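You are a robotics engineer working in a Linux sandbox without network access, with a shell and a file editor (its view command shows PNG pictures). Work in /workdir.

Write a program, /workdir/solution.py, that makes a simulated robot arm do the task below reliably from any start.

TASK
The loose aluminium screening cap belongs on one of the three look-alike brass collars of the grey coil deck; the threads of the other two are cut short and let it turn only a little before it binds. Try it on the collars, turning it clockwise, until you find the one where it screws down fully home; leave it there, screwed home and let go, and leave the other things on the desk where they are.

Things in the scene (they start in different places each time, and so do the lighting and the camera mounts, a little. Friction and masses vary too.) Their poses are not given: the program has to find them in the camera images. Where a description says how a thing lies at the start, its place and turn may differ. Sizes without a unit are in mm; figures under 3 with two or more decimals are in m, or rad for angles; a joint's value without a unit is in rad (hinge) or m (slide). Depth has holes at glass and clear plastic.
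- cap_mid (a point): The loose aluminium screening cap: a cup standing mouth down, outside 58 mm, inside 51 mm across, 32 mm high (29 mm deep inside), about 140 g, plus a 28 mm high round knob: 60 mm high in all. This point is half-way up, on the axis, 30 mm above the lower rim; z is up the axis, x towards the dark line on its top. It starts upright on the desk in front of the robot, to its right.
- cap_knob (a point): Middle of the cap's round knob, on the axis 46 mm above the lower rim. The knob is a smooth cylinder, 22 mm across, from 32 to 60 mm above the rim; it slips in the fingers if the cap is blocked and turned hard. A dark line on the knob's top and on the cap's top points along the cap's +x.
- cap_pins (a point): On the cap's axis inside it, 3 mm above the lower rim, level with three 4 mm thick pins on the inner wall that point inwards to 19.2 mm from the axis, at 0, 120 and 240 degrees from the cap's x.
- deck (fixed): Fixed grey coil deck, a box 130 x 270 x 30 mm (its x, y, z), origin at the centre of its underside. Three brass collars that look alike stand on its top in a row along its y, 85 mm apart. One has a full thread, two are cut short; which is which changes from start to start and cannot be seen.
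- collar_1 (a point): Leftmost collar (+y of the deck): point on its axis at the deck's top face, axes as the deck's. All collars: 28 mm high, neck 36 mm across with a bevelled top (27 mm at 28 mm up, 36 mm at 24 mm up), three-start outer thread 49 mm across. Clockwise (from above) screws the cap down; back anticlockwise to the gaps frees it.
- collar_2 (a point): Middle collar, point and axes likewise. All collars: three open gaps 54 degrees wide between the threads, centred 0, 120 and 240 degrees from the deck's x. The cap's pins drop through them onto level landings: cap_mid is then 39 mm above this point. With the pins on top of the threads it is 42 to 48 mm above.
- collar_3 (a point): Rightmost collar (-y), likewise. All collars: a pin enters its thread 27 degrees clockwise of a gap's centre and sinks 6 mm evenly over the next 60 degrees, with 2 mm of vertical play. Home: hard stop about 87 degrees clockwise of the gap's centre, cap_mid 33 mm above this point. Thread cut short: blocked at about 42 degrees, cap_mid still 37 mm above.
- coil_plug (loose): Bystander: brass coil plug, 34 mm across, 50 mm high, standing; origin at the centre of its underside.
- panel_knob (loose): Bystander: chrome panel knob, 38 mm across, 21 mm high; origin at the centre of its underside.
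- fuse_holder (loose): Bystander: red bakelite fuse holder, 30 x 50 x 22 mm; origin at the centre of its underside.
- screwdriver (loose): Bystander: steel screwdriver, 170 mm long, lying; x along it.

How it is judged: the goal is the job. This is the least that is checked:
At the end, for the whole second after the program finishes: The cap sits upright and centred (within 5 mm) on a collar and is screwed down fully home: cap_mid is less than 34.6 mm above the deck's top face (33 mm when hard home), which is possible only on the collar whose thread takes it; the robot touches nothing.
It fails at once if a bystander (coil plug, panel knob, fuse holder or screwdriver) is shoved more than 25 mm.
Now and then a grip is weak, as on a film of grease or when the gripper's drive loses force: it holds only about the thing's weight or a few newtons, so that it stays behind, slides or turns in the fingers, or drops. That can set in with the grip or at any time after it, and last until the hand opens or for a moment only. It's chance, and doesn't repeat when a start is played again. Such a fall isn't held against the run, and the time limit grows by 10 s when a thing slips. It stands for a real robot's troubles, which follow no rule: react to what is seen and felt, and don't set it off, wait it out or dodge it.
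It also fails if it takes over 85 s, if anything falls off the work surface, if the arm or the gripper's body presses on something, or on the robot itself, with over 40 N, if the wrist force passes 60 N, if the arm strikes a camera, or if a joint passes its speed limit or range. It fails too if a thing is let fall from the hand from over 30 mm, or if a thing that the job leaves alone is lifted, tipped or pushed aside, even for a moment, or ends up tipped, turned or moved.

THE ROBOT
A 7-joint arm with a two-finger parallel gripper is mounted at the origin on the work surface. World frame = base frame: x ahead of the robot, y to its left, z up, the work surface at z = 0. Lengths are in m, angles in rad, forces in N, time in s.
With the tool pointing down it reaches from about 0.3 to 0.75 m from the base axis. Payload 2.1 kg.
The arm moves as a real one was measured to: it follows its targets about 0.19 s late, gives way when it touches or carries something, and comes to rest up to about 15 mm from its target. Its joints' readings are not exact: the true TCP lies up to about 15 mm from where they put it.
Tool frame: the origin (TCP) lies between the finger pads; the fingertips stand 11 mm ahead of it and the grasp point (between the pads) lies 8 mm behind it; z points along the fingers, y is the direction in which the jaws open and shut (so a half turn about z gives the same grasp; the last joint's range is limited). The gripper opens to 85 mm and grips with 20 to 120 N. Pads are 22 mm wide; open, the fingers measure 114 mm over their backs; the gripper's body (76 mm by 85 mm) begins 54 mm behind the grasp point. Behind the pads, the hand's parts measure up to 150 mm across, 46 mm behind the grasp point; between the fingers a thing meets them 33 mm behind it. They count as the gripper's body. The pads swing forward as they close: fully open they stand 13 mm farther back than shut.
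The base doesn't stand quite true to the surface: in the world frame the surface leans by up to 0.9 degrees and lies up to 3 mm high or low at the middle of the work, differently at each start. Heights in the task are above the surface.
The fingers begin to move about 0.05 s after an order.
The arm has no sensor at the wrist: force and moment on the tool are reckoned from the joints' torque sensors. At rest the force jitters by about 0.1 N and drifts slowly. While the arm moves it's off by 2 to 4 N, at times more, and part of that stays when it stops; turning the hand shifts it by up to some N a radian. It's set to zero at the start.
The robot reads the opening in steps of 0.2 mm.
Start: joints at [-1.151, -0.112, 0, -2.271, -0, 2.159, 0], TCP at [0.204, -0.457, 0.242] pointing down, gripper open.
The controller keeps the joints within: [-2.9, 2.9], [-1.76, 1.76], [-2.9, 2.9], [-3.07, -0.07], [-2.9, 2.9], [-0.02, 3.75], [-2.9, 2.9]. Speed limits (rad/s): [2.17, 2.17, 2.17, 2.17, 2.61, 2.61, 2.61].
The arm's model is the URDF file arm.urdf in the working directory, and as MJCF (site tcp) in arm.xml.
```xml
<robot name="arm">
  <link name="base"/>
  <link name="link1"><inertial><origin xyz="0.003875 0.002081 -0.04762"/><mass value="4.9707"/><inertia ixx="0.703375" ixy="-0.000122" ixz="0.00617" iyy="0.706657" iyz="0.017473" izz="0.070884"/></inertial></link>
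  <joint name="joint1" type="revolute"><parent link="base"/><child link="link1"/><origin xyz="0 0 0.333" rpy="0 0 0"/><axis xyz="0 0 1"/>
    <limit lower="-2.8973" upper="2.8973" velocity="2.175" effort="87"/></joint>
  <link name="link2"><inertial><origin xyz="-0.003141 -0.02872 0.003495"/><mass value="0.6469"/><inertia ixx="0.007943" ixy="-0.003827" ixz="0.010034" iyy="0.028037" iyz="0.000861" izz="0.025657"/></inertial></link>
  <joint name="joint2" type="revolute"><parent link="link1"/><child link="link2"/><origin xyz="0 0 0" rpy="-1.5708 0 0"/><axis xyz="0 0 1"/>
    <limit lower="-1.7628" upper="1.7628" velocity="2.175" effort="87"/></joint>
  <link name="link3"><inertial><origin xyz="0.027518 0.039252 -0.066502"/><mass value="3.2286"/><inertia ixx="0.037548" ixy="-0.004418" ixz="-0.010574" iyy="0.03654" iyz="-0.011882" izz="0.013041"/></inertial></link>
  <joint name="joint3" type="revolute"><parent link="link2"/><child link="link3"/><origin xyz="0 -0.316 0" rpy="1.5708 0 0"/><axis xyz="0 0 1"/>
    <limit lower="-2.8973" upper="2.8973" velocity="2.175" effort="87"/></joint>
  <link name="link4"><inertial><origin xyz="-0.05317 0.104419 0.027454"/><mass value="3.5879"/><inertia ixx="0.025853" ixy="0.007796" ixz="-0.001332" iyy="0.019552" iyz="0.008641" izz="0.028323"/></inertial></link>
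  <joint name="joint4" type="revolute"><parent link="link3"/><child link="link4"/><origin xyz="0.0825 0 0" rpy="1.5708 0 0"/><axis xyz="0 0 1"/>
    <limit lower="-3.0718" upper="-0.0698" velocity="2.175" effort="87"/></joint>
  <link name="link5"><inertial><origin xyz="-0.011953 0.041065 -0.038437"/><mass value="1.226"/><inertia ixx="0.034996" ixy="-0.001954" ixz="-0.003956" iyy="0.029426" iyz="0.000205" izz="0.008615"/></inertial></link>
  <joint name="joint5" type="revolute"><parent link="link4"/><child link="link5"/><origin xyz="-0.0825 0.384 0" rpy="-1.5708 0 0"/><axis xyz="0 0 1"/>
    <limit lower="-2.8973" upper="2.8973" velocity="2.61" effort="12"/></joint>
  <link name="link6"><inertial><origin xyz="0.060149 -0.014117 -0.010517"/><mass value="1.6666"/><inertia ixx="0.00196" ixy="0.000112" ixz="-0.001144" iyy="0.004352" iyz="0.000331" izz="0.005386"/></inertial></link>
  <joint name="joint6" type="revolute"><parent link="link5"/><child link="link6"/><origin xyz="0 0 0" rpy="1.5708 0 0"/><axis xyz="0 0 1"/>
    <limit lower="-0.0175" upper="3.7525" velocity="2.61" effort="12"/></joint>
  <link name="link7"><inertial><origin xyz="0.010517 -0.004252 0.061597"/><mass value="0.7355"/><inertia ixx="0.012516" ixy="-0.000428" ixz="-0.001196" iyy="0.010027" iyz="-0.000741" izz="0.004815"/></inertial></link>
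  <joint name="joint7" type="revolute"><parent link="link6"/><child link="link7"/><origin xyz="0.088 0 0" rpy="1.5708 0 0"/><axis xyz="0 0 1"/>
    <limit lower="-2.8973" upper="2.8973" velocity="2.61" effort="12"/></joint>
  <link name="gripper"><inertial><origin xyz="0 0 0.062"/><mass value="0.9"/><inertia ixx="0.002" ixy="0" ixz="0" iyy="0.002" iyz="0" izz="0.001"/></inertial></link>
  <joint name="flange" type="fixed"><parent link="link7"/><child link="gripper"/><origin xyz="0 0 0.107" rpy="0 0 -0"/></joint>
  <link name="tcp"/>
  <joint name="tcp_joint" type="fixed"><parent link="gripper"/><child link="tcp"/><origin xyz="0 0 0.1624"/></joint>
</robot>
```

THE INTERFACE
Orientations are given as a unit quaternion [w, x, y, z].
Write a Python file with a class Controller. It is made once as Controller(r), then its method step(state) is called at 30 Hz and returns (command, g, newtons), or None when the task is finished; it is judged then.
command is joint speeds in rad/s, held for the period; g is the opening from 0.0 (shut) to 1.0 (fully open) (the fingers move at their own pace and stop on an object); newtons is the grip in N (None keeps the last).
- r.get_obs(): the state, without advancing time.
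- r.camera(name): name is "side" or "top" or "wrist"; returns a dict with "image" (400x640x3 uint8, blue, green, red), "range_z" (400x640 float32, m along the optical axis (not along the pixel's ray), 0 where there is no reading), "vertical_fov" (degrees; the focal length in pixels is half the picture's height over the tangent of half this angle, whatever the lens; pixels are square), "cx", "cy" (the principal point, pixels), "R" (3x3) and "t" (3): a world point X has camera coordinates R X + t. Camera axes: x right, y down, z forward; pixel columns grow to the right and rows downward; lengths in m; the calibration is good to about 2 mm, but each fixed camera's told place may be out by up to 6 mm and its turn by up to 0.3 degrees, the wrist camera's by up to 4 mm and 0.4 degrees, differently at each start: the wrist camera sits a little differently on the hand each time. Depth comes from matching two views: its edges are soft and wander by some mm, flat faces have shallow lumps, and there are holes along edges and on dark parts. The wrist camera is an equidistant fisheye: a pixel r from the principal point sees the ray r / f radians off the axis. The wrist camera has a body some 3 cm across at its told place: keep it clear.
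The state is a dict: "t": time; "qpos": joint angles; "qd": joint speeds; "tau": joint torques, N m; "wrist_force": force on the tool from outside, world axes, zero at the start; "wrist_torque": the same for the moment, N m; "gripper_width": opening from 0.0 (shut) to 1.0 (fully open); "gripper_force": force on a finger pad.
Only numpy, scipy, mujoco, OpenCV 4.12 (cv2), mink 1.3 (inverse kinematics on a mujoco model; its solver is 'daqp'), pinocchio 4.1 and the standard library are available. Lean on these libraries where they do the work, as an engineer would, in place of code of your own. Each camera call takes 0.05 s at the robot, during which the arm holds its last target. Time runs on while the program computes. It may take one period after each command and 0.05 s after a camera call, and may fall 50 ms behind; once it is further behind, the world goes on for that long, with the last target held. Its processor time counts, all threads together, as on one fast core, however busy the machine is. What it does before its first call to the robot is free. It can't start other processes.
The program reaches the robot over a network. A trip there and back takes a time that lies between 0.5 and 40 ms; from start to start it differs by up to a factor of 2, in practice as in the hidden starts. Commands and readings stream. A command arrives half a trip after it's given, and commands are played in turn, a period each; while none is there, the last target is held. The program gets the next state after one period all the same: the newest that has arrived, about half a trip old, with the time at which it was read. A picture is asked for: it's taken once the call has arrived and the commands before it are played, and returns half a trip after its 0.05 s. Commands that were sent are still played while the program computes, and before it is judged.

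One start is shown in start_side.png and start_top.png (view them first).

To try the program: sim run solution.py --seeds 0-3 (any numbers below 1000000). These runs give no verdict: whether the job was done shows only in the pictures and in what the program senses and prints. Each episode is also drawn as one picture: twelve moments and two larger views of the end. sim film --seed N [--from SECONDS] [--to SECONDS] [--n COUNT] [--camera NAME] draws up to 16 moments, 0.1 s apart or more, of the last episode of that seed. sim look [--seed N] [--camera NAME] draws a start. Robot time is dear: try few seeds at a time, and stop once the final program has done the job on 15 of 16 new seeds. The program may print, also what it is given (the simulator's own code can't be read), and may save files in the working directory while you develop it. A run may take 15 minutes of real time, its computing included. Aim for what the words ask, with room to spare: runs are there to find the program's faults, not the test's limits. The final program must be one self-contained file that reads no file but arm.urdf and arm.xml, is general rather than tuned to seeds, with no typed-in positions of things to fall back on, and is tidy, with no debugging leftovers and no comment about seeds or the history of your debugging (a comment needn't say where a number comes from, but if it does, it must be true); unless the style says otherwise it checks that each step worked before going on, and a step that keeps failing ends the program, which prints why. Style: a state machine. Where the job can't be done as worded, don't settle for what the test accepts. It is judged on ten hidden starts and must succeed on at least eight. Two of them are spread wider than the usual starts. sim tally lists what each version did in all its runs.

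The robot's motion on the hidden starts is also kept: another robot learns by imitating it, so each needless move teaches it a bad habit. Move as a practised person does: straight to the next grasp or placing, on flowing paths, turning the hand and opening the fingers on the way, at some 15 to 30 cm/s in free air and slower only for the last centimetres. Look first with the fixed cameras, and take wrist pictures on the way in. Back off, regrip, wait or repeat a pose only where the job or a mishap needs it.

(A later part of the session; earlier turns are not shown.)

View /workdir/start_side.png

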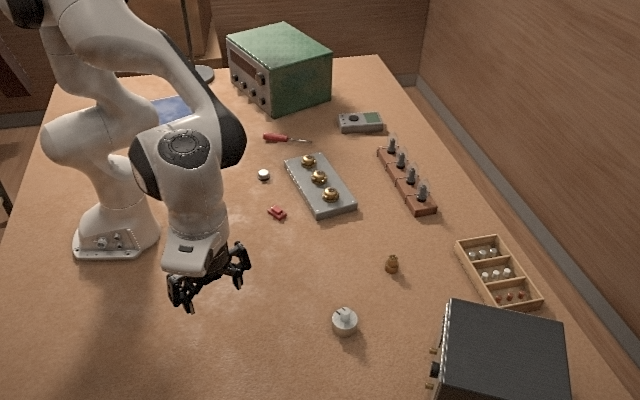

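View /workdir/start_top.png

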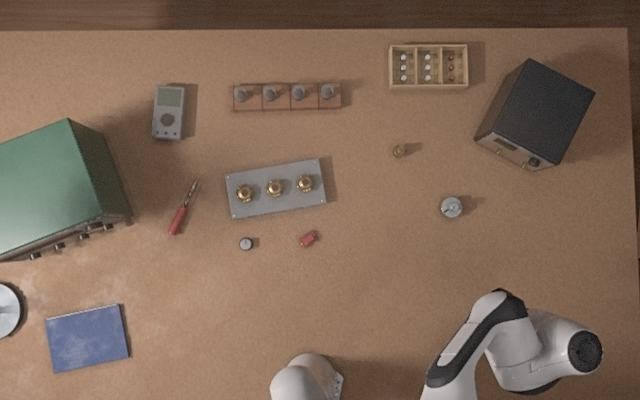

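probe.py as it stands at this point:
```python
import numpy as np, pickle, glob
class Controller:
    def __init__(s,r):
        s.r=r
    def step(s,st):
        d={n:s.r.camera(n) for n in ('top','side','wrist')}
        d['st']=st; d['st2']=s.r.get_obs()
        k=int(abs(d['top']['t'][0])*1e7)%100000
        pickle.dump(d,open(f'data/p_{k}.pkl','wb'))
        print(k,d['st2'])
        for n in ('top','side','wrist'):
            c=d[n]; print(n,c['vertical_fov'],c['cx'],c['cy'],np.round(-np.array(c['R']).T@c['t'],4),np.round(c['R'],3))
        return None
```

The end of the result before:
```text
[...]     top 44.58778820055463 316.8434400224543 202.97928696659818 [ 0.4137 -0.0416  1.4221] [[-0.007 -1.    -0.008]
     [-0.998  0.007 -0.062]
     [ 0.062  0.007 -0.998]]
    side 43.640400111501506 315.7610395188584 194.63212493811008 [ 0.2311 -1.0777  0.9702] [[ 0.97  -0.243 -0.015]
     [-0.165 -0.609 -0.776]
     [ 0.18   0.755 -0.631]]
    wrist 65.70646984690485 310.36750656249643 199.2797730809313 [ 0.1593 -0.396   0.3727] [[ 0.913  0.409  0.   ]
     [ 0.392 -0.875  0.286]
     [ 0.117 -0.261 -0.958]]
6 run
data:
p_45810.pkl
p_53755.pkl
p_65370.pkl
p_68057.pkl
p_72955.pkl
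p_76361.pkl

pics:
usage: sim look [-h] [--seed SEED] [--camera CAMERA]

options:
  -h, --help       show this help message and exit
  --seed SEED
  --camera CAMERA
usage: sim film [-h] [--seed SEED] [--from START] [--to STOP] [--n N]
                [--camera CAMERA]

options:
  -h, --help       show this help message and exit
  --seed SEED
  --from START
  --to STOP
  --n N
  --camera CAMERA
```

```bash
cd /workdir; cat > v.py <<'E'
import numpy as np,pickle,glob,cv2
fs=[68057,72955,45810,53755,65370,76361]
D=[pickle.load(open(f'data/p_{k}.pkl','rb')) for k in fs]
def cloud(c,fish=False):
    h,w=c['range_z'].shape; f=h/2/np.tan(np.radians(c['vertical_fov'])/2)
    u,v=np.meshgrid((np.arange(w)-c['cx'])/f,(np.arange(h)-c['cy'])/f)
    if fish:
        r=np.hypot(u,v)+1e-9; k=np.tan(r)/r; u=u*k; v=v*k
    z=c['range_z']; P=np.dstack([u*z,v*z,z])
    return (P-c['t'])@np.array(c['R'])
if __name__=='__main__':
  cv2.imwrite('a.png',np.vstack([np.hstack([D[i*2+j]['top']['image'] for j in range(2)]) for i in range(3)]))
  d=D[0]; o=[]
  for n in ('top','side','wrist'):
    P=cloud(d[n],n=='wrist'); im=cv2.applyColorMap(np.clip((P[...,2]+.015)/.09*255,0,255).astype('u1'),cv2.COLORMAP_TURBO); im[d[n]['range_z']==0]=0
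    o.append(np.hstack([d[n]['image'],im]))
  cv2.imwrite('b.png',np.vstack(o))
E
python v.py
```

View /workdir/a.png

View /workdir/b.png

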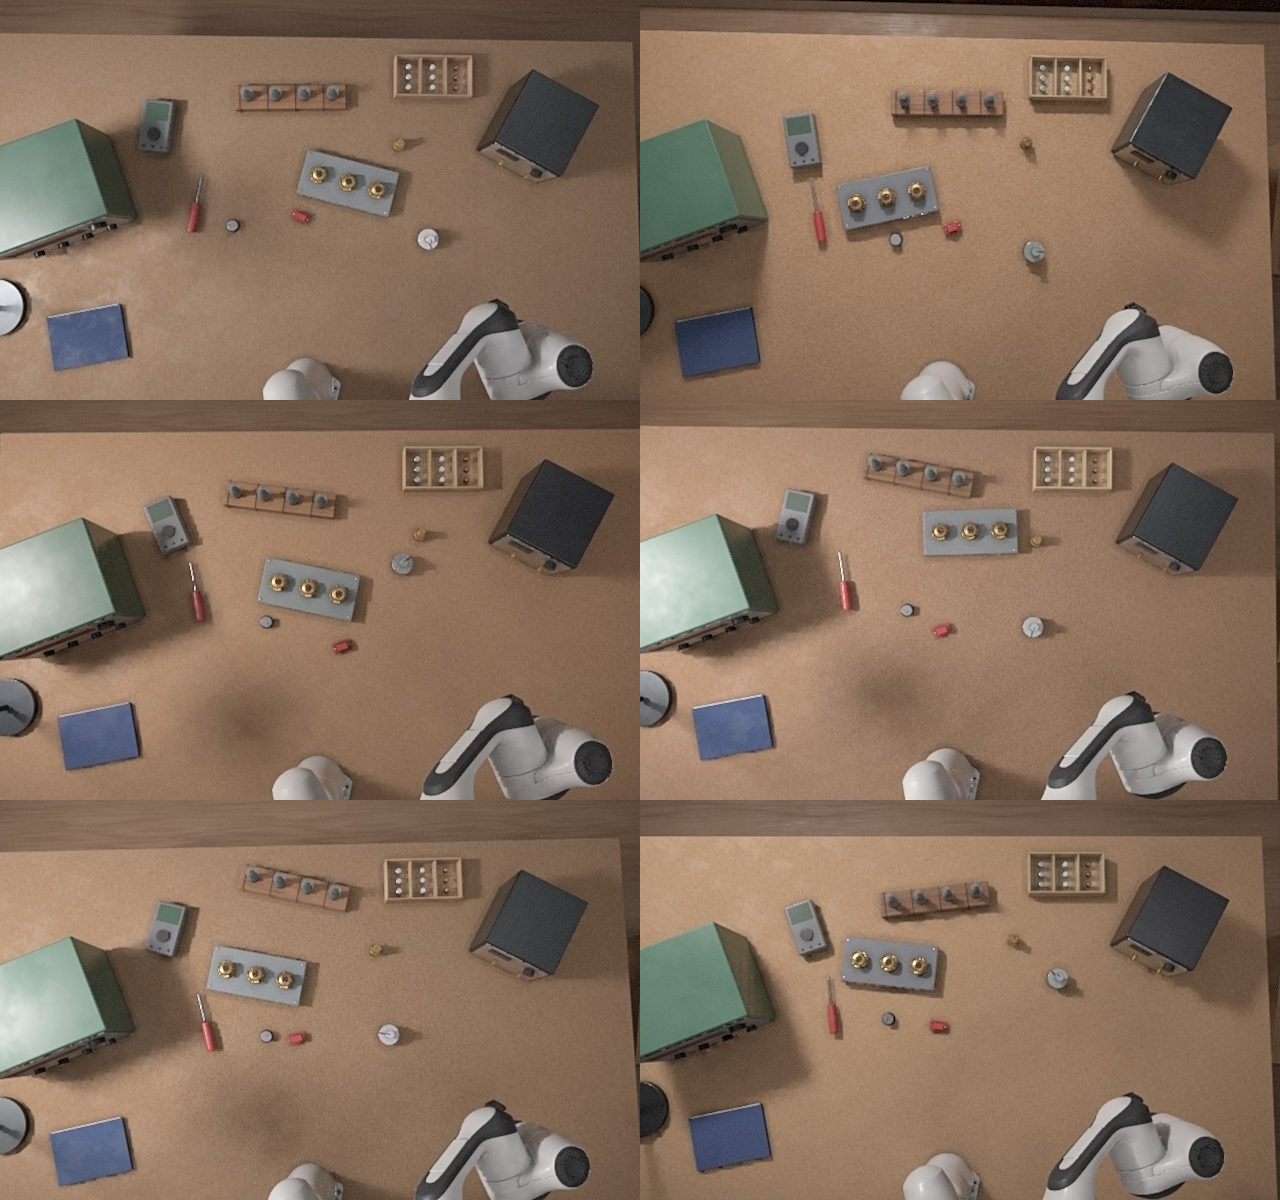

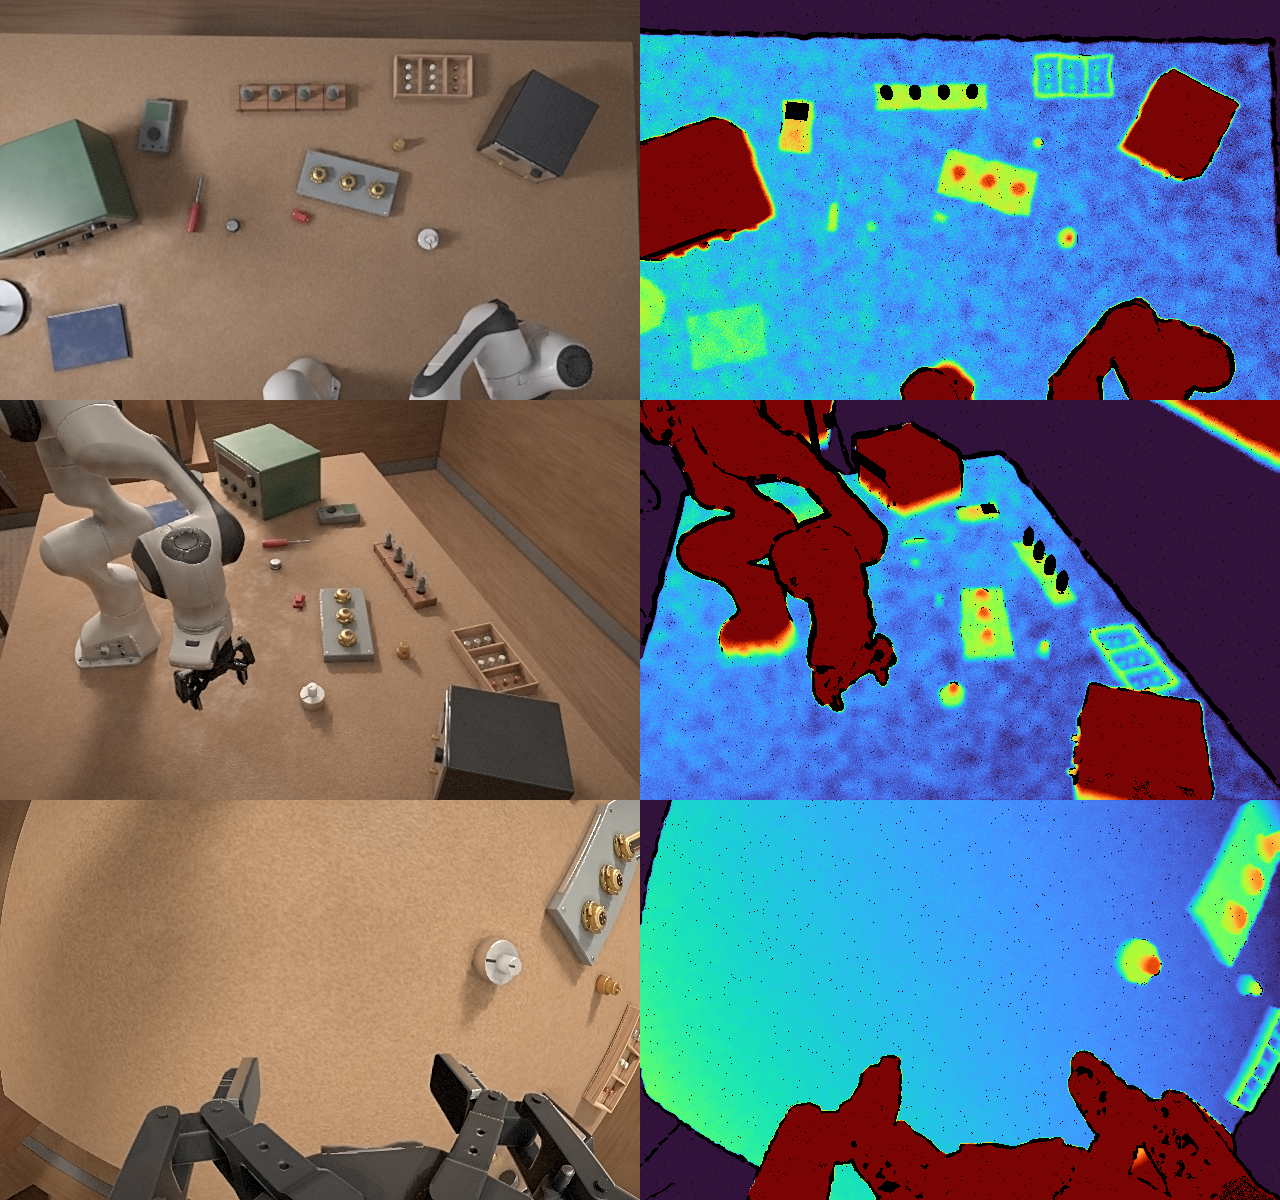

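```bash
cd /workdir; cat > base.py <<'E'
import cv2, mink, mujoco, numpy as np
from scipy.spatial.transform import Rotation
cv2.setNumThreads(1)
DT=1/30
class View:
    def __init__(s,shot,fisheye):
        s.image=shot['image']; s.depth=shot['range_z']; s.R=np.array(shot['R']); s.t=np.array(shot['t'])
        s.f=s.depth.shape[0]/2/np.tan(np.radians(shot['vertical_fov'])/2); s.c=np.array([shot['cx'],shot['cy']]); s.fisheye=fisheye
        s.eye=-s.R.T@s.t
    def project(s,X):
        P=X@s.R.T+s.t
        if s.fisheye:
            r=np.hypot(P[...,0],P[...,1])+1e-12; k=np.arctan2(r,P[...,2])/r
        else: k=1/P[...,2]
        return P[...,:2]*k[...,None]*s.f+s.c
    def cloud(s,step=1):
        z=s.depth[::step,::step]; v,u=np.nonzero(z>0); z=z[v,u]
        xy=(np.c_[u,v]*step-s.c)/s.f
        if s.fisheye:
            r=np.hypot(*xy.T)+1e-9; xy*=(np.tan(r)/r)[:,None]
        return (np.c_[xy*z[:,None],z]-s.t)@s.R
def fit_plane(P,bands):
    A=np.c_[P[:,:2],np.ones(len(P))]; c=np.array([0,0,np.median(P[:,2])])
    for b in bands:
        k=abs(A@c-P[:,2])<b; c=np.linalg.lstsq(A[k],P[k,2],rcond=None)[0]
    return c
def survey(v):
    P=v.cloud(); lo=np.array([.15,-.65]); hi=np.array([.9,.55]); cell=.004
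    P=P[np.all((P[:,:2]>lo)&(P[:,:2]<hi),1)]
    pl=fit_plane(P[::7],(.02,.008,.005)); h=P[:,2]-P[:,:2]@pl[:2]-pl[2]
    n=np.ceil((hi-lo)/cell).astype(int); ij=((P[:,:2]-lo)/cell).astype(int); k=ij[:,0]*n[1]+ij[:,1]
    H=(np.bincount(k,np.clip(h,0,.1),n.prod())/np.maximum(np.bincount(k,None,n.prod()),1)).reshape(n).astype('f4')
    def match(T):
        s=cv2.matchTemplate(H,T.astype('f4'),cv2.TM_SQDIFF); i=np.unravel_index(s.argmin(),s.shape)
        return s[i]/(T**2).sum(), lo+(np.array(i)+np.array(T.shape)/2)*cell
    g=np.arange(-10,11)*cell; r=np.hypot(*np.meshgrid(g,g))
    cap=match(cv2.GaussianBlur(.032*(r<.029)+.028*(r<.011),(0,0),1.2))
    g=np.arange(-40,41)*cell; X,Y=np.meshgrid(g,g,indexing='ij'); best=[]
    for a in np.radians(np.arange(-60,61,3)):
        x=X*np.cos(a)+Y*np.sin(a); y=-X*np.sin(a)+Y*np.cos(a)
        T=.03*((abs(x)<.065)&(abs(y)<.135))+.025*(np.hypot(x,np.minimum(abs(y),abs(abs(y)-.085)))<.02)
        T=cv2.GaussianBlur(T,(0,0),1.2).astype('f4'); M=((abs(x)<.08)&(abs(y)<.15)).astype('f4')
        s=cv2.matchTemplate(H,T,cv2.TM_SQDIFF,mask=M); i=np.unravel_index(s.argmin(),s.shape)
        best.append((s[i]/(T**2).sum(),lo+(np.array(i)+40.5)*cell,a))
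    return pl,cap,min(best,key=lambda b:b[0])
def down(yaw): return Rotation.from_euler('xz',[np.pi,yaw]).as_matrix()
class Kin:
    def __init__(s):
        s.m=mujoco.MjModel.from_xml_path('arm.xml'); s.c=mink.Configuration(s.m); s.f=mink.Configuration(s.m)
        s.task=mink.FrameTask('tcp','site',1.,.5,lm_damping=1e-4); s.post=mink.PostureTask(s.m,[0,0,.03,0,0,0,0]); s.post.set_target(np.zeros(7))
    def fk(s,q):
        s.f.update(q); T=s.f.get_transform_frame_to_world('tcp','site'); return T.translation(),T.rotation().as_matrix()
    def vel(s,p,R):
        s.task.set_target(mink.SE3.from_rotation_and_translation(mink.SO3.from_matrix(R),p))
        v=mink.solve_ik(s.c,[s.task,s.post],DT,'daqp',damping=1e-6); v=v/max(1,abs(v).max()/1.8); s.c.integrate_inplace(v,DT); return v
E
cat > t.py <<'E'
from base import *; from v import D; import time
for d in D:
    t=time.time(); print(survey(View(d['top'],False)),time.time()-t)
    w=View(d['wrist'],True); P=w.cloud(3); P=P[abs(P[:,2])<.03]; print('   ',fit_plane(P,(.02,.008,.004)))
k=Kin(); p,R=k.fk(d['st']['qpos']); print(p,R,R.T@(w.eye-p),w.R@R)
E
python t.py
```

```text
(array([-0.00173547,  0.00767908,  0.00394782]), (np.float64(0.05608651149118045), array([ 0.412, -0.336])), (np.float32(0.029630559), array([ 0.568, -0.108]), np.float64(-0.2617993877991494))) 0.38883495330810547
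    [-0.01689052 -0.02038268 -0.00061267]
(array([-0.01250916,  0.00407322,  0.00219454]), (np.float64(0.06479312466583452), array([ 0.38 , -0.248])), (np.float32(0.0280867), array([0.524, 0.168]), np.float64(0.20943951023931956))) 0.31557655334472656
    [-0.02507951 -0.0285179   0.00327599]
(array([ 0.00279426,  0.01195124, -0.00046785]), (np.float64(0.03932349434858795), array([ 0.612, -0.236])), (np.float32(0.028605152), array([0.54 , 0.032]), np.float64(-0.20943951023931956))) 0.3119039535522461
    [-0.00671633 -0.01320962 -0.00506988]
(array([ 0.01284775, -0.00051484, -0.00803497]), (np.float64(0.035391924655558064), array([ 0.424, -0.244])), (np.float32(0.041533593), array([ 0.692, -0.064]), np.float64(0.05235987755982989))) 0.3035552501678467
    [ 0.00085173 -0.02359871 -0.01400772]
(array([-0.00883103, -0.0017598 ,  0.00035756]), (np.float64(0.04116774290493425), array([ 0.432, -0.232])), (np.float32(0.03351293), array([0.608, 0.144]), np.float64(-0.20943951023931956))) 0.27437520027160645
    [-0.02103515 -0.03060074 -0.0006886 ]
(array([ 0.00095461,  0.01349427, -0.00298742]), (np.float64(0.06688490147011186), array([ 0.576, -0.32 ])), (np.float32(0.03547575), array([0.616, 0.164]), np.float64(-0.10471975511965978))) 0.3161768913269043
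    [-0.01206992 -0.01180556 -0.0077181 ]
[ 0.20376908 -0.45653333  0.24153785] [[ 4.07578182e-01 -9.13170092e-01 -6.39042274e-04]
 [-9.13168938e-01 -4.07578683e-01  1.45179340e-03]
 [-1.58619432e-03 -8.16575771e-06 -9.99998742e-01]] [-0.07364426  0.01594453 -0.13105822] [[-1.24665005e-03 -9.99999153e-01 -3.73605458e-04]
 [ 9.57723936e-01 -1.08646616e-03 -2.87686777e-01]
 [ 2.87686128e-01 -7.16455625e-04  9.57724479e-01]]
```

```bash
cd /workdir; cat base.py > probe.py; cat >> probe.py <<'E'
import pickle
class Controller:
    def __init__(s,r):
        s.r=r; s.k=Kin(); s.g=s.run(); s.log=[]; s.pics=[]
    def step(s,st):
        s.st=st; v=next(s.g,None)
        if v is None:
            pickle.dump((s.log,s.pics,s.sv),open(f'data/q_{s.id}.pkl','wb')); return None
        s.log.append(dict(st,qt=s.k.c.q.copy(),p=s.p.copy(),yaw=s.yaw)); return v,s.w,40
    def move(s,p,yaw,T):
        p0,y0=s.p,s.yaw; n=int(T*30)
        for i in range(1,n+1):
            u=i/n; u=u**3*(10-15*u+6*u*u); s.p=p0+(np.array(p)-p0)*u; s.yaw=y0+(yaw-y0)*u
            yield s.k.vel(s.p,down(s.yaw))
    def wait(s,T): yield from s.move(s.p,s.yaw,T)
    def pic(s): s.pics.append((s.r.camera('wrist'),s.st,s.r.get_obs()))
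    def run(s):
        c=s.r.camera('top'); s.id=int(abs(c['t'][0])*1e7)%100000; s.w=1.
        s.sv=pl,(_,cap),(_,deck,a)=survey(View(c,False)); s.pic()
        s.k.c.update(s.st['qpos']); s.p,R=s.k.fk(s.st['qpos']); s.yaw=np.arctan2(R[1,0],R[0,0]); s.w=.6
        yield from s.move([*cap,.17],-.6,1.5); s.pic(); yield from s.wait(.7); s.pic()
        yield from s.move([*cap,.10],0,1); yield from s.wait(.7); s.pic()
        yield from s.move([*cap,.10],-1.57,1.5); yield from s.wait(.7); s.pic()
        yield from s.move([*deck,.14],a,2); yield from s.wait(.7); s.pic()
        for d in np.eye(3):
            yield from s.move(s.p+d*.015,a,1); yield from s.wait(.4)
            yield from s.move(s.p-d*.015,a,1); yield from s.wait(.4); s.pic()
        yield from s.move(s.p,a-1.57,1.5); yield from s.wait(.7); s.pic()
        yield from s.move(s.p,a+1.57,3.3); yield from s.wait(.7); s.pic()
E
sim run probe.py --seeds 0-1
cat > t.py <<'E'
from base import *; import pickle
try:
    import matplotlib; print('mpl')
except Exception as e: print(e)
k=Kin()
log,pics,sv=pickle.load(open('data/q_68057.pkl','rb'))
np.set_printoptions(precision=2,suppress=True,linewidth=200)
for l in log[::6]:
    p,R=k.fk(l['qpos']); print('%.2f'%l['t'],l['p']*1e3,(p-l['p'])*1e3,np.degrees(Rotation.from_matrix(R@down(l['yaw']).T).as_rotvec()),((l['qpos']-l['qt'])*1e3).round(0),l['wrist_force'].round(1),l['wrist_torque'])
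cv2.imwrite('a.png',np.vstack([np.hstack([pics[i][0]['image'] for i in r]) for r in ((2,3),(4,5),(9,10))]))
E
python t.py
```

View /workdir/a.png

```text
seed 0: ran (25.53 s, 0.21 s of it while the program computed)
  peaks (forces smoothed over 0.04 s; joint_speed as a share of its limit): {'wrist_N': 1.16, 'joint_speed': 0.69}
seed 1: ran (25.52 s, 0.2 s of it while the program computed)
  peaks (forces smoothed over 0.04 s; joint_speed as a share of its limit): {'wrist_N': 1.3, 'joint_speed': 0.69}
seed 0 drawn, picture: /workdir/pics/film_8_0.png
seed 1 drawn, picture: /workdir/pics/film_8_1.png
2 run
No module named 'matplotlib'
0.00 [ 203.79 -456.52  241.54] [-0.02 -0.01  0.01] [ 0.08  0.04 -0.  ] [-0.  1.  0.  2.  0. -2. -0.] [0. 0. 0.] [-0. -0. -0.]
0.46 [ 209.89 -452.99  239.44] [-6.12 -3.54  2.1 ] [ 0.08  0.04 -0.93] [-14.   1.  -0.   7.   0.  -8.   2.] [-0.2 -0.8  0. ] [-0.12  0.05 -0.04]
0.66 [ 234.73 -438.61  230.9 ] [-27.82 -15.61   9.66] [ 0.19  0.1  -4.26] [-65.  -4.   1.  23.   0. -31.  10.] [-1.9 -0.4  0.7] [-0.05  0.23  0.  ]
0.86 [ 278.   -413.56  216.04] [-48.85 -26.78  18.  ] [ 0.48  0.32 -7.8 ] [-116.  -22.    4.   27.    0.  -60.   24.] [-1.8 -2.7 -0.5] [-0.43  0.31 -0.09]
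1.06 [ 329.4  -383.81  198.38] [-56.43 -31.12  21.88] [ 0.43  0.39 -9.46] [-136.  -50.    9.    6.    0.  -66.   38.] [-2.7 -0.3  0.2] [-0.07  0.41  0.04]
1.26 [ 374.92 -357.47  182.74] [-50.27 -25.44  19.94] [ 0.34  0.38 -8.79] [-117.  -69.   12.  -25.    0.  -53.   48.] [-1.4  0.1  0.9] [0.01 0.21 0.07]
1.46 [ 403.2  -341.09  173.02] [-35.34 -10.49  11.37] [ 0.33  0.38 -6.17] [-73. -65.  12. -47.   0. -27.  47.] [-1.3 -0.5 -0.9] [-0.17  0.24  0.02]
1.66 [ 411.83 -336.1   170.06] [-15.63   2.9    3.13] [ 0.37  0.42 -2.94] [-27. -37.  12. -36.   0. -11.  36.] [-2.7  2.5 -2.8] [0.26 0.6  0.2 ]
1.92 [ 412. -336.  170.] [-4.77  6.45 -1.33] [ 0.43  0.47 -1.14] [ -8. -12.  12. -17.   0.  -6.  23.] [-2.3  0.5 -1.4] [-0.    0.45  0.11]
2.12 [ 412. -336.  170.] [-4.16  5.52 -0.91] [ 0.39  0.41 -0.97] [ -8. -11.  11. -14.   0.  -6.  20.] [-3.4  1.8 -2.7] [0.15 0.66 0.19]
2.32 [ 412. -336.  170.] [-4.04  5.43 -0.78] [ 0.37  0.4  -0.94] [ -8. -11.  11. -14.   0.  -6.  19.] [-3.5  2.2 -3. ] [0.22 0.71 0.21]
2.52 [ 412.   -336.    169.98] [-4.04  5.43 -0.75] [ 0.37  0.4  -0.95] [ -8. -11.  11. -14.   0.  -6.  19.] [-3.5  2.1 -3.2] [0.2  0.71 0.21]
2.77 [ 412.   -336.    163.93] [-4.04  5.43  5.28] [ 0.37  0.41 -3.8 ] [ -8. -21.  11.  -9.   0. -21.  69.] [-3.4  2.1 -3.2] [0.17 0.7  0.2 ]
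2.97 [ 412.   -336.    143.65] [-3.28  4.83 22.57] [  0.32   0.39 -10.79] [ -8. -49.  11.   6.   0. -63. 191.] [-3.   1.4  0.2] [0.18 0.5  0.14]
3.17 [ 412.   -336.    118.31] [-1.11  3.15 32.16] [  0.28   0.31 -14.39] [ -8. -63.  11.  15.   0. -85. 254.] [-2.   0.7  0.1] [0.04 0.32 0.1 ]
3.37 [ 412.   -336.    102.48] [-0.98  3.1  21.37] [  0.42   0.44 -10.7 ] [ -8. -44.  11.   9.   0. -63. 189.] [-4.6 -2.5 -0.6] [-0.49  0.76  0.17]
3.57 [ 412. -336.  100.] [-1.07  3.03  3.9 ] [ 0.6   0.59 -3.95] [ -8.  -8.  11.   6.   0. -28.  71.] [-5.5 -1.6 -0.4] [-0.33  0.91  0.28]
3.77 [ 412. -336.  100.] [-0.81  2.78 -1.1 ] [ 0.63  0.58 -1.49] [ -8.   4.  11.   6.   0. -17.  28.] [-5.1 -0.9 -0.9] [-0.29  0.85  0.24]
3.97 [ 412. -336.  100.] [-0.52  2.55 -0.99] [ 0.58  0.52 -1.05] [ -8.   4.  11.   6.   0. -16.  20.] [-5.8 -1.2 -0.3] [-0.31  0.96  0.29]
4.17 [ 412. -336.  100.] [-0.49  2.52 -0.98] [ 0.57  0.51 -0.97] [ -8.   4.  11.   6.   0. -15.  19.] [-5.8 -0.4 -0. ] [-0.16  0.94  0.3 ]
4.42 [ 412. -336.  100.] [-0.49  2.52 -0.98] [ 0.58  0.51 -0.41] [ -8.   4.  11.   6.   0. -15.   9.] [-5.5 -0.4 -0.3] [-0.2   0.93  0.29]
4.62 [ 412. -336.  100.] [-0.66  2.3  -0.97] [0.6  0.48 5.85] [  -9.    4.   10.    6.    0.  -15. -101.] [-6.5 -0.4 -0.3] [-0.16  1.07  0.36]
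4.82 [ 412. -336.  100.] [-1.47  1.31 -0.98] [ 0.62  0.45 15.86] [  -9.    4.    8.    6.    0.  -15. -277.] [-4.1 -0.9 -0.7] [-0.26  0.68  0.21]
5.02 [ 412. -336.  100.] [-1.55  1.22 -0.98] [ 0.65  0.41 23.42] [  -9.    4.    8.    6.    0.  -15. -396.] [-4.2  0.9 -0.8] [0.06 0.71 0.22]
5.22 [ 412. -336.  100.] [-1.55  1.22 -0.98] [ 0.66  0.39 26.06] [  -9.    4.    8.    6.    0.  -15. -423.] [-1.8  0.6  1.2] [0.12 0.25 0.09]
5.42 [ 412. -336.  100.] [-1.55  1.22 -0.98] [ 0.65  0.41 22.09] [  -9.    4.    8.    6.    0.  -15. -386.] [-2.7  0.  -0.6] [-0.04  0.45  0.05]
5.62 [ 412. -336.  100.] [-1.55  1.22 -0.98] [ 0.61  0.47 12.04] [  -8.    4.    8.    6.    0.  -15. -211.] [-1.3  0.4 -0.4] [0.07 0.19 0.  ]
5.82 [ 412. -336.  100.] [-1.55  1.22 -0.98] [0.57 0.51 3.89] [ -8.   4.   8.   6.   0. -15. -69.] [-0.4  1.8 -1. ] [0.33 0.08 0.07]
6.02 [ 412. -336.  100.] [-1.55  1.22 -0.98] [0.56 0.52 1.35] [ -8.   4.   8.   6.   0. -15. -24.] [ 1.   0.8 -0.8] [ 0.14 -0.2   0.04]
6.22 [ 412. -336.  100.] [-1.55  1.22 -0.98] [0.56 0.52 0.89] [ -8.   4.   8.   6.   0. -15. -16.] [ 1.7  0.7 -1.6] [ 0.15 -0.31  0.05]
6.42 [ 412. -336.  100.] [-1.55  1.22 -0.98] [0.56 0.52 0.81] [ -8.   4.   8.   6.   0. -15. -15.] [ 1.7  1.1 -1.7] [ 0.19 -0.3   0.06]
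6.67 [ 412.42 -335.39  100.11] [-1.96  0.61 -1.09] [0.56 0.52 0.59] [-10.   4.   8.   6.   0. -15. -13.] [ 1.6  1.1 -1.5] [ 0.23 -0.28  0.07]
6.87 [ 417.54 -327.91  101.42] [-7.04 -6.82 -2.4 ] [ 0.54  0.54 -1.86] [-27.   8.   8.   8.   0. -13.  13.] [ 1.1  1.6 -1.5] [ 0.3  -0.2   0.09]
7.07 [ 431.01 -308.21  104.87] [-16.35 -21.34  -5.85] [ 0.51  0.57 -7.21] [-59.  18.   8.  10.   0.  -6.  74.] [-1.4 -0.4 -1.3] [-0.02  0.21 -0.02]
7.27 [ 452.81 -276.36  110.46] [-24.11 -34.87 -11.25] [  0.45   0.59 -12.02] [-88.  27.   8.   6.   0.   8. 129.] [-0.3  0.5  0.8] [ 0.1  -0.09  0.04]
7.47 [ 480.28 -236.21  117.51] [-28.78 -43.7  -15.  ] [  0.24   0.31 -15.37] [-107.   23.    8.  -14.    0.   30.  170.] [ 0.8 -0.4 -1.6] [-0.05 -0.14 -0.01]
7.67 [ 509.27 -193.84  124.94] [-29.34 -45.39 -15.59] [  0.01  -0.3  -16.57] [-109.    6.    9.  -43.    0.   54.  190.] [-1.8  1.4 -1.4] [0.23 0.31 0.09]
7.87 [ 535.26 -155.85  131.6 ] [-27.25 -39.35 -13.09] [ -0.01  -0.55 -15.38] [-94. -14.  10. -65.   0.  60. 184.] [-2.5  0.7 -1.3] [0.08 0.5  0.1 ]
8.07 [ 554.47 -127.77  136.53] [-22.93 -27.54  -6.73] [ -0.02  -0.79 -12.1 ] [-69. -34.  10. -74.   0.  54. 153.] [-4.7 -0.6 -0.9] [-0.22  0.84  0.13]
8.27 [ 565.   -112.38  139.23] [-15.5  -13.7   -1.98] [-0.02 -0.91 -7.62] [-40. -37.  10. -64.   0.  43. 103.] [-4.7  0.1 -0.9] [-0.11  0.87  0.19]
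8.47 [ 567.95 -108.08  139.99] [-7.34 -2.36 -0.75] [-0.01 -0.86 -3.45] [-17. -24.  10. -42.   0.  32.  53.] [-2.8 -1.1 -1.5] [-0.34  0.52  0.09]
8.67 [ 568. -108.  140.] [-3.19  1.35 -1.06] [ 0.01 -0.77 -1.46] [-10. -14.  10. -28.   0.  27.  26.] [-5.9 -0.9 -1.2] [-0.24  1.04  0.25]
8.87 [ 568. -108.  140.] [-2.53  1.21 -1.41] [ 0.01 -0.73 -1.07] [-10. -11.  10. -25.   0.  25.  19.] [-4.8 -0.4 -0.8] [-0.15  0.83  0.22]
9.07 [ 568. -108.  140.] [-2.47  1.2  -1.35] [ 0.01 -0.72 -1.  ] [-10. -11.  10. -24.   0.  25.  18.] [-5.6 -1.4 -0.7] [-0.31  0.98  0.22]
9.27 [ 568.01 -108.    140.  ] [-2.46  1.2  -1.33] [ 0.01 -0.72 -0.99] [-10. -11.  10. -24.   0.  25.  18.] [-5.5 -1.1 -0.3] [-0.26  0.95  0.22]
9.53 [ 569.3 -108.   140. ] [-3.75  1.2  -1.32] [ 0.01 -0.72 -0.98] [-10. -15.  10. -29.   0.  27.  17.] [-5.2 -1.3 -0.6] [-0.29  0.91  0.21]
9.72 [ 573.65 -108.    140.  ] [-7.31  1.05 -1.05] [ 0.01 -0.73 -0.98] [-12. -24.  10. -42.   0.  31.  16.] [-5.1 -2.7 -0.7] [-0.55  0.87  0.15]
9.93 [ 579.08 -108.    140.  ] [-9.54  0.44 -0.57] [ 0.01 -0.76 -0.99] [-13. -31.  10. -51.   0.  33.  14.] [-4.9 -1.7  2. ] [-0.26  0.8   0.17]
10.12 [ 582.47 -108.    140.  ] [-8.02 -0.1  -0.45] [ 0.02 -0.77 -0.95] [-14. -27.  10. -45.   0.  32.  13.] [-3.7  2.   0.2] [0.29 0.62 0.22]
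10.32 [ 583. -108.  140.] [-4.53 -0.13 -0.87] [ 0.03 -0.76 -0.88] [-13. -17.  10. -32.   0.  28.  13.] [-4.5 -0.9  0.2] [-0.21  0.76  0.19]
10.53 [ 583. -108.  140.] [-3.04 -0.21 -1.33] [ 0.04 -0.72 -0.87] [-12. -12.  10. -26.   0.  26.  13.] [-5.4  0.5 -0.8] [-0.01  0.94  0.25]
10.72 [ 582.99 -108.    140.  ] [-2.83 -0.24 -1.35] [ 0.04 -0.71 -0.87] [-12. -12.  10. -25.   0.  25.  13.] [-5.   0.2 -0.1] [0.   0.84 0.24]
10.93 [ 581.7 -108.   140. ] [-1.51 -0.25 -1.3 ] [ 0.04 -0.71 -0.87] [-12.  -8.  10. -20.   0.  23.  13.] [-5.2  0.5 -0.1] [0.02 0.88 0.25]
11.12 [ 577.35 -108.    140.  ] [ 2.75 -0.24 -1.33] [ 0.04 -0.69 -0.87] [-10.   3.  10.  -3.   0.  18.  15.] [-5.3  0.1 -0.5] [-0.07  0.92  0.24]
11.32 [ 571.92 -108.    140.  ] [ 7.95 -0.19 -1.41] [ 0.05 -0.64 -0.86] [-9. 17. 10. 18.  0. 10. 16.] [-6.2 -0.3 -1.4] [-0.19  1.08  0.26]
11.53 [ 568.53 -108.    140.  ] [ 9.6   0.14 -2.98] [ 0.09 -0.43 -0.87] [-8. 25. 10. 27.  0.  6. 17.] [-4.4  0.6 -0.4] [0.04 0.74 0.21]
11.72 [ 568. -108.  140.] [ 7.49  0.42 -5.31] [ 0.14 -0.12 -0.88] [-8. 27. 10. 23.  0.  5. 18.] [-2.1 -0.4 -0.3] [-0.13  0.35  0.09]
11.93 [ 568. -108.  140.] [ 6.75  0.41 -5.91] [ 0.15 -0.04 -0.9 ] [-8. 27. 10. 22.  0.  5. 18.] [-1.8 -0.5 -0.9] [-0.18  0.28  0.06]
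12.12 [ 568.   -107.99  140.  ] [ 6.78  0.4  -5.71] [ 0.15 -0.06 -0.9 ] [-8. 26. 10. 22.  0.  5. 18.] [-1.7 -0.8 -1.1] [-0.23  0.32  0.06]
12.38 [ 568.  -106.7  140. ] [ 6.76 -0.9  -5.64] [ 0.15 -0.06 -0.9 ] [-10.  27.  10.  22.   0.   5.  15.] [-2.3 -0.3 -1.2] [-0.17  0.39  0.09]
12.57 [ 568.   -102.35  140.  ] [ 6.56 -5.2  -5.71] [ 0.15 -0.04 -0.9 ] [-17.  28.  10.  25.   0.   4.   8.] [-1.7 -0.1 -1. ] [-0.11  0.31  0.08]
12.78 [568.   -96.92 140.  ] [ 6.23 -8.5  -5.77] [ 0.15 -0.01 -0.7 ] [-23.  29.  10.  26.   0.   3.  -1.] [-1.8  1.  -1. ] [0.07 0.3  0.12]
12.97 [568.   -93.53 140.  ] [ 6.16 -6.47 -5.73] [ 0.16  0.04 -0.17] [-20.  29.  10.  25.   0.   2.  -7.] [-2.6 -2.9 -0.4] [-0.57  0.44  0.05]
13.18 [568. -93. 140.] [ 6.   -3.05 -5.61] [0.16 0.07 0.21] [-14.  27.  10.  23.   0.   2.  -8.] [-4.3 -0.7 -0.4] [-0.2   0.71  0.18]
13.38 [568. -93. 140.] [ 5.8  -2.39 -5.52] [0.16 0.08 0.27] [-13.  26.  10.  22.   0.   2.  -8.] [-5.1 -2.5 -1. ] [-0.53  0.87  0.18]
13.57 [568.   -93.01 140.  ] [ 5.75 -2.38 -5.53] [0.17 0.08 0.27] [-13.  26.  10.  22.   0.   2.  -8.] [-5.5 -2.2 -1. ] [-0.47  0.94  0.2 ]
13.78 [568.  -94.3 140. ] [ 5.74 -1.09 -5.54] [0.17 0.08 0.27] [-11.  25.  10.  21.   0.   2.  -6.] [-5.2 -2.4 -1.2] [-0.52  0.88  0.17]
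13.97 [568.   -98.65 140.  ] [ 5.73  3.18 -5.54] [0.16 0.08 0.26] [-3. 23. 10. 18.  0.  3.  2.] [-5.9 -1.8 -0.3] [-0.39  0.97  0.22]
14.18 [ 568.   -104.08  140.  ] [ 5.35  6.33 -5.54] [0.11 0.09 0.05] [ 6. 21.  6. 15.  0.  4. 11.] [-4.4 -0.2  0.1] [-0.09  0.71  0.2 ]
14.38 [ 568.   -107.47  140.  ] [ 4.56  5.23 -5.54] [ 0.07  0.1  -0.38] [ 7. 19.  3. 12.  0.  5. 17.] [-4.1  0.  -0.6] [-0.07  0.67  0.18]
14.57 [ 568. -108.  140.] [ 3.88  2.04 -5.54] [ 0.07  0.1  -0.76] [ 1. 19.  3. 12.  0.  5. 18.] [-4.7 -0.4 -0.9] [-0.17  0.81  0.21]
14.78 [ 568. -108.  140.] [ 3.75  1.31 -5.54] [ 0.07  0.1  -0.83] [ 0. 19.  3. 12.  0.  5. 18.] [-3.9  0.4 -2.5] [-0.1   0.71  0.19]
14.97 [ 568.   -108.    140.01] [ 3.75  1.31 -5.55] [ 0.07  0.1  -0.83] [ 0. 19.  3. 12.  0.  5. 18.] [-3.9  0.  -2.5] [-0.16  0.69  0.17]
15.22 [ 568.  -108.   141.3] [ 3.75  1.31 -6.84] [ 0.07  0.1  -0.83] [ 0. 21.  3. 11.  0.  8. 18.] [-4.2 -0.1 -2. ] [-0.19  0.74  0.19]
15.43 [ 568.   -108.    145.65] [  3.88   1.28 -10.78] [ 0.06  0.06 -0.83] [ 0. 27.  3.  9.  0. 18. 18.] [-4.1 -0.5 -2.5] [-0.24  0.74  0.18]
15.62 [ 568.   -108.    151.08] [  4.9    1.09 -13.08] [ 0.01 -0.24 -0.83] [ 0. 31.  3.  5.  0. 30. 18.] [-2.1 -0.1 -1.9] [-0.16  0.39  0.1 ]
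15.82 [ 568.   -108.    154.47] [  5.01   1.06 -11.27] [-0.03 -0.42 -0.83] [ 0. 26.  3.  3.  0. 31. 18.] [-5.6 -0.4 -2.6] [-0.24  1.01  0.23]
16.02 [ 568. -108.  155.] [ 4.61  1.13 -7.48] [-0.04 -0.48 -0.83] [ 0. 18.  3.  2.  0. 24. 18.] [-3.9  0.2 -1.5] [-0.08  0.71  0.18]
16.23 [ 568. -108.  155.] [ 4.46  1.16 -6.34] [-0.04 -0.49 -0.83] [ 0. 16.  3.  2.  0. 22. 18.] [-4.3  0.5 -1.9] [-0.06  0.78  0.2 ]
16.43 [ 568.   -108.    154.99] [ 4.38  1.17 -6.36] [-0.04 -0.48 -0.83] [ 0. 16.  3.  2.  0. 22. 18.] [-4.9  0.4 -1.6] [-0.06  0.86  0.24]
16.62 [ 568.  -108.   153.7] [ 4.38  1.18 -5.07] [-0.04 -0.47 -0.83] [ 0. 14.  3.  3.  0. 19. 18.] [-4.7  0.5 -1.6] [-0.05  0.84  0.22]
16.82 [ 568.   -108.    149.35] [ 4.38  1.18 -0.72] [-0.04 -0.47 -0.83] [ 0.  7.  3.  6.  0.  9. 18.] [-4.7  0.5 -1.7] [-0.05  0.83  0.23]
17.02 [ 568.   -108.    143.92] [4.01 1.25 4.37] [-0.03 -0.43 -0.83] [ 0. -1.  3.  9.  0. -3. 18.] [-4.5  0.2 -0.2] [-0.03  0.76  0.21]
17.23 [ 568.   -108.    140.53] [1.7  1.68 4.98] [ 0.03 -0.09 -0.83] [  0.  -5.   3.   7.   0. -10.  18.] [-4.1 -1.1 -0.4] [-0.25  0.7   0.16]
17.43 [ 568. -108.  140.] [0.14 1.97 1.99] [ 0.09  0.27 -0.83] [  0.  -1.   3.   6.   0. -12.  18.] [-3.8 -2.4 -0.3] [-0.46  0.62  0.11]
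17.62 [ 568. -108.  140.] [-0.25  2.05  0.78] [ 0.12  0.39 -0.83] [  0.   1.   3.   6.   0. -12.  18.] [-5.4 -3.1 -3. ] [-0.72  0.96  0.18]
17.82 [ 568. -108.  140.] [-0.25  2.05  0.78] [ 0.12  0.39 -0.82] [  0.   1.   3.   6.   0. -12.  17.] [-5.8 -2.6 -2.6] [-0.61  1.03  0.21]
18.07 [ 568. -108.  140.] [-0.25  2.05  0.78] [0.13 0.38 1.82] [  0.   1.   3.   6.   0. -12. -29.] [-5.3 -2.4 -2.5] [-0.58  0.92  0.19]
18.27 [ 568. -108.  140.] [-0.4   1.27  0.78] [ 0.15  0.38 10.99] [  -1.    1.    3.    6.    0.  -12. -190.] [-2.9 -1.  -1.3] [-0.28  0.47  0.12]
18.48 [ 568. -108.  140.] [-0.53  0.55  0.78] [ 0.18  0.36 20.23] [  -2.    1.    2.    6.    0.  -12. -351.] [-1.8  1.5 -0. ] [0.21 0.28 0.13]
18.68 [ 568. -108.  140.] [-0.54  0.54  0.78] [ 0.19  0.36 25.42] [  -2.    1.    2.    6.   -0.  -12. -414.] [-1.1  1.8  0.3] [0.29 0.15 0.11]
18.88 [ 568. -108.  140.] [-0.54  0.55  0.78] [ 0.19  0.36 25.12] [  -2.    1.    2.    6.    0.  -12. -426.] [ 0.5 -0.2 -1.2] [-0.07 -0.1  -0.01]
19.07 [ 568. -108.  140.] [-0.54  0.54  0.78] [ 0.17  0.37 17.22] [  -2.    1.    2.    6.    0.  -12. -300.] [ 0.5 -0.1 -0.3] [ 0.03 -0.16  0.  ]
19.27 [ 568. -108.  140.] [-0.54  0.54  0.78] [0.13 0.38 7.37] [  -2.    1.    2.    6.    0.  -12. -128.] [ 2.2 -0.  -1.4] [ 0.03 -0.44  0.02]
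19.48 [ 568. -108.  140.] [-0.53  0.55  0.78] [0.12 0.39 2.14] [ -2.   1.   2.   6.   0. -12. -37.] [2.5 0.4 0.1] [ 0.1  -0.55  0.06]
19.68 [ 568. -108.  140.] [-0.53  0.54  0.78] [0.11 0.39 1.05] [ -2.   1.   2.   6.   0. -12. -18.] [2.8 1.5 1.2] [ 0.28 -0.64  0.11]
19.88 [ 568. -108.  140.] [-0.54  0.54  0.78] [0.11 0.39 0.86] [ -2.   1.   2.   6.   0. -12. -14.] [2.6 1.  1.1] [ 0.19 -0.62  0.09]
20.07 [ 568. -108.  140.] [-0.54  0.54  0.78] [0.11 0.39 0.83] [ -2.   1.   2.   6.   0. -12. -14.] [2.9 1.3 1.4] [ 0.23 -0.65  0.11]
20.33 [ 568. -108.  140.] [-0.53  0.54  0.78] [0.11 0.39 0.25] [ -2.   1.   2.   6.   0. -12.  -4.] [2.9 1.2 1.3] [ 0.21 -0.65  0.1 ]
20.53 [ 568. -108.  140.] [-0.53  0.55  0.78] [ 0.1   0.39 -2.49] [ -2.   1.   2.   6.   0. -12.  44.] [3.1 1.1 1.2] [ 0.18 -0.65  0.09]
20.73 [ 568. -108.  140.] [-0.54  0.54  0.78] [ 0.08  0.39 -6.93] [ -2.   1.   2.   6.   0. -12. 121.] [2.2 1.  1.6] [ 0.16 -0.55  0.06]
20.93 [ 568. -108.  140.] [-0.53  0.54  0.78] [  0.07   0.4  -11.27] [ -2.   1.   2.   6.   0. -12. 197.] [ 0.1  0.4 -2.5] [ 0.14 -0.01  0.02]
21.13 [ 568. -108.  140.] [-0.53  0.55  0.78] [  0.05   0.4  -15.51] [ -2.   1.   2.   6.   0. -12. 271.] [ 1.3 -0.5 -0.4] [-0.07 -0.27 -0.02]
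21.33 [ 568. -108.  140.] [-0.54  0.54  0.78] [  0.04   0.4  -19.26] [ -2.   1.   2.   6.   0. -12. 337.] [0.3 0.5 1. ] [ 0.1  -0.13  0.01]
21.53 [ 568. -108.  140.] [-0.53  0.54  0.78] [  0.03   0.4  -22.13] [ -2.   1.   2.   6.   0. -12. 387.] [-1.8  0.2 -1.2] [-0.02  0.29  0.03]
21.73 [ 568. -108.  140.] [-0.53  0.54  0.78] [  0.03   0.4  -23.85] [ -2.   1.   2.   6.   0. -12. 417.] [-1.   3.3 -0.6] [0.5  0.15 0.14]
21.93 [ 568. -108.  140.] [-0.53  0.54  0.78] [  0.02   0.4  -24.26] [ -2.   1.   2.   6.   0. -12. 424.] [-4.1  0.8  0.5] [0.09 0.67 0.2 ]
22.13 [ 568. -108.  140.] [-0.54  0.54  0.78] [  0.03   0.4  -23.32] [ -2.   1.   2.   6.   0. -12. 408.] [-5.  -1.2 -2.2] [-0.4   0.84  0.24]
22.33 [ 568. -108.  140.] [-0.53  0.54  0.78] [  0.04   0.4  -21.11] [ -2.   1.   2.   6.   0. -12. 369.] [-4.2 -1.9 -0.3] [-0.46  0.67  0.24]
22.53 [ 568. -108.  140.] [-0.54  0.54  0.78] [  0.05   0.4  -17.85] [ -2.   1.   2.   6.   0. -12. 312.] [-5.8 -3.9 -0.1] [-0.8   0.92  0.38]
22.73 [ 568. -108.  140.] [-0.53  0.54  0.78] [  0.06   0.4  -13.86] [ -2.   1.   2.   6.   0. -12. 242.] [-4.5 -4.3 -0.9] [-0.92  0.61  0.34]
22.93 [ 568. -108.  140.] [-0.53  0.54  0.78] [ 0.08  0.4  -9.59] [ -2.   1.   2.   6.   0. -12. 168.] [-5.5 -4.4 -1.5] [-0.96  0.76  0.39]
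23.13 [ 568. -108.  140.] [-0.54  0.54  0.78] [ 0.09  0.39 -5.61] [ -2.   1.   2.   6.   0. -12.  99.] [-3.7 -4.7 -1.4] [-0.98  0.47  0.33]
23.33 [ 568. -108.  140.] [-0.54  0.54  0.78] [ 0.1   0.39 -2.62] [ -2.   1.   2.   6.   0. -12.  46.] [-3.8 -5.2 -0.7] [-1.03  0.49  0.35]
23.53 [ 568. -108.  140.] [-0.53  0.54  0.78] [ 0.1   0.39 -1.31] [ -2.   1.   2.   6.   0. -12.  23.] [-4.4 -5.   0. ] [-0.99  0.6   0.36]
23.73 [ 568. -108.  140.] [-0.53  0.54  0.78] [ 0.1   0.39 -1.04] [ -2.   1.   2.   6.   0. -12.  19.] [-4.7 -7.  -0.4] [-1.31  0.64  0.45]
23.93 [ 568. -108.  140.] [-0.53  0.54  0.78] [ 0.1   0.39 -1.  ] [ -2.   1.   2.   6.   0. -12.  18.] [-4.5 -6.6 -0.7] [-1.27  0.61  0.43]
```

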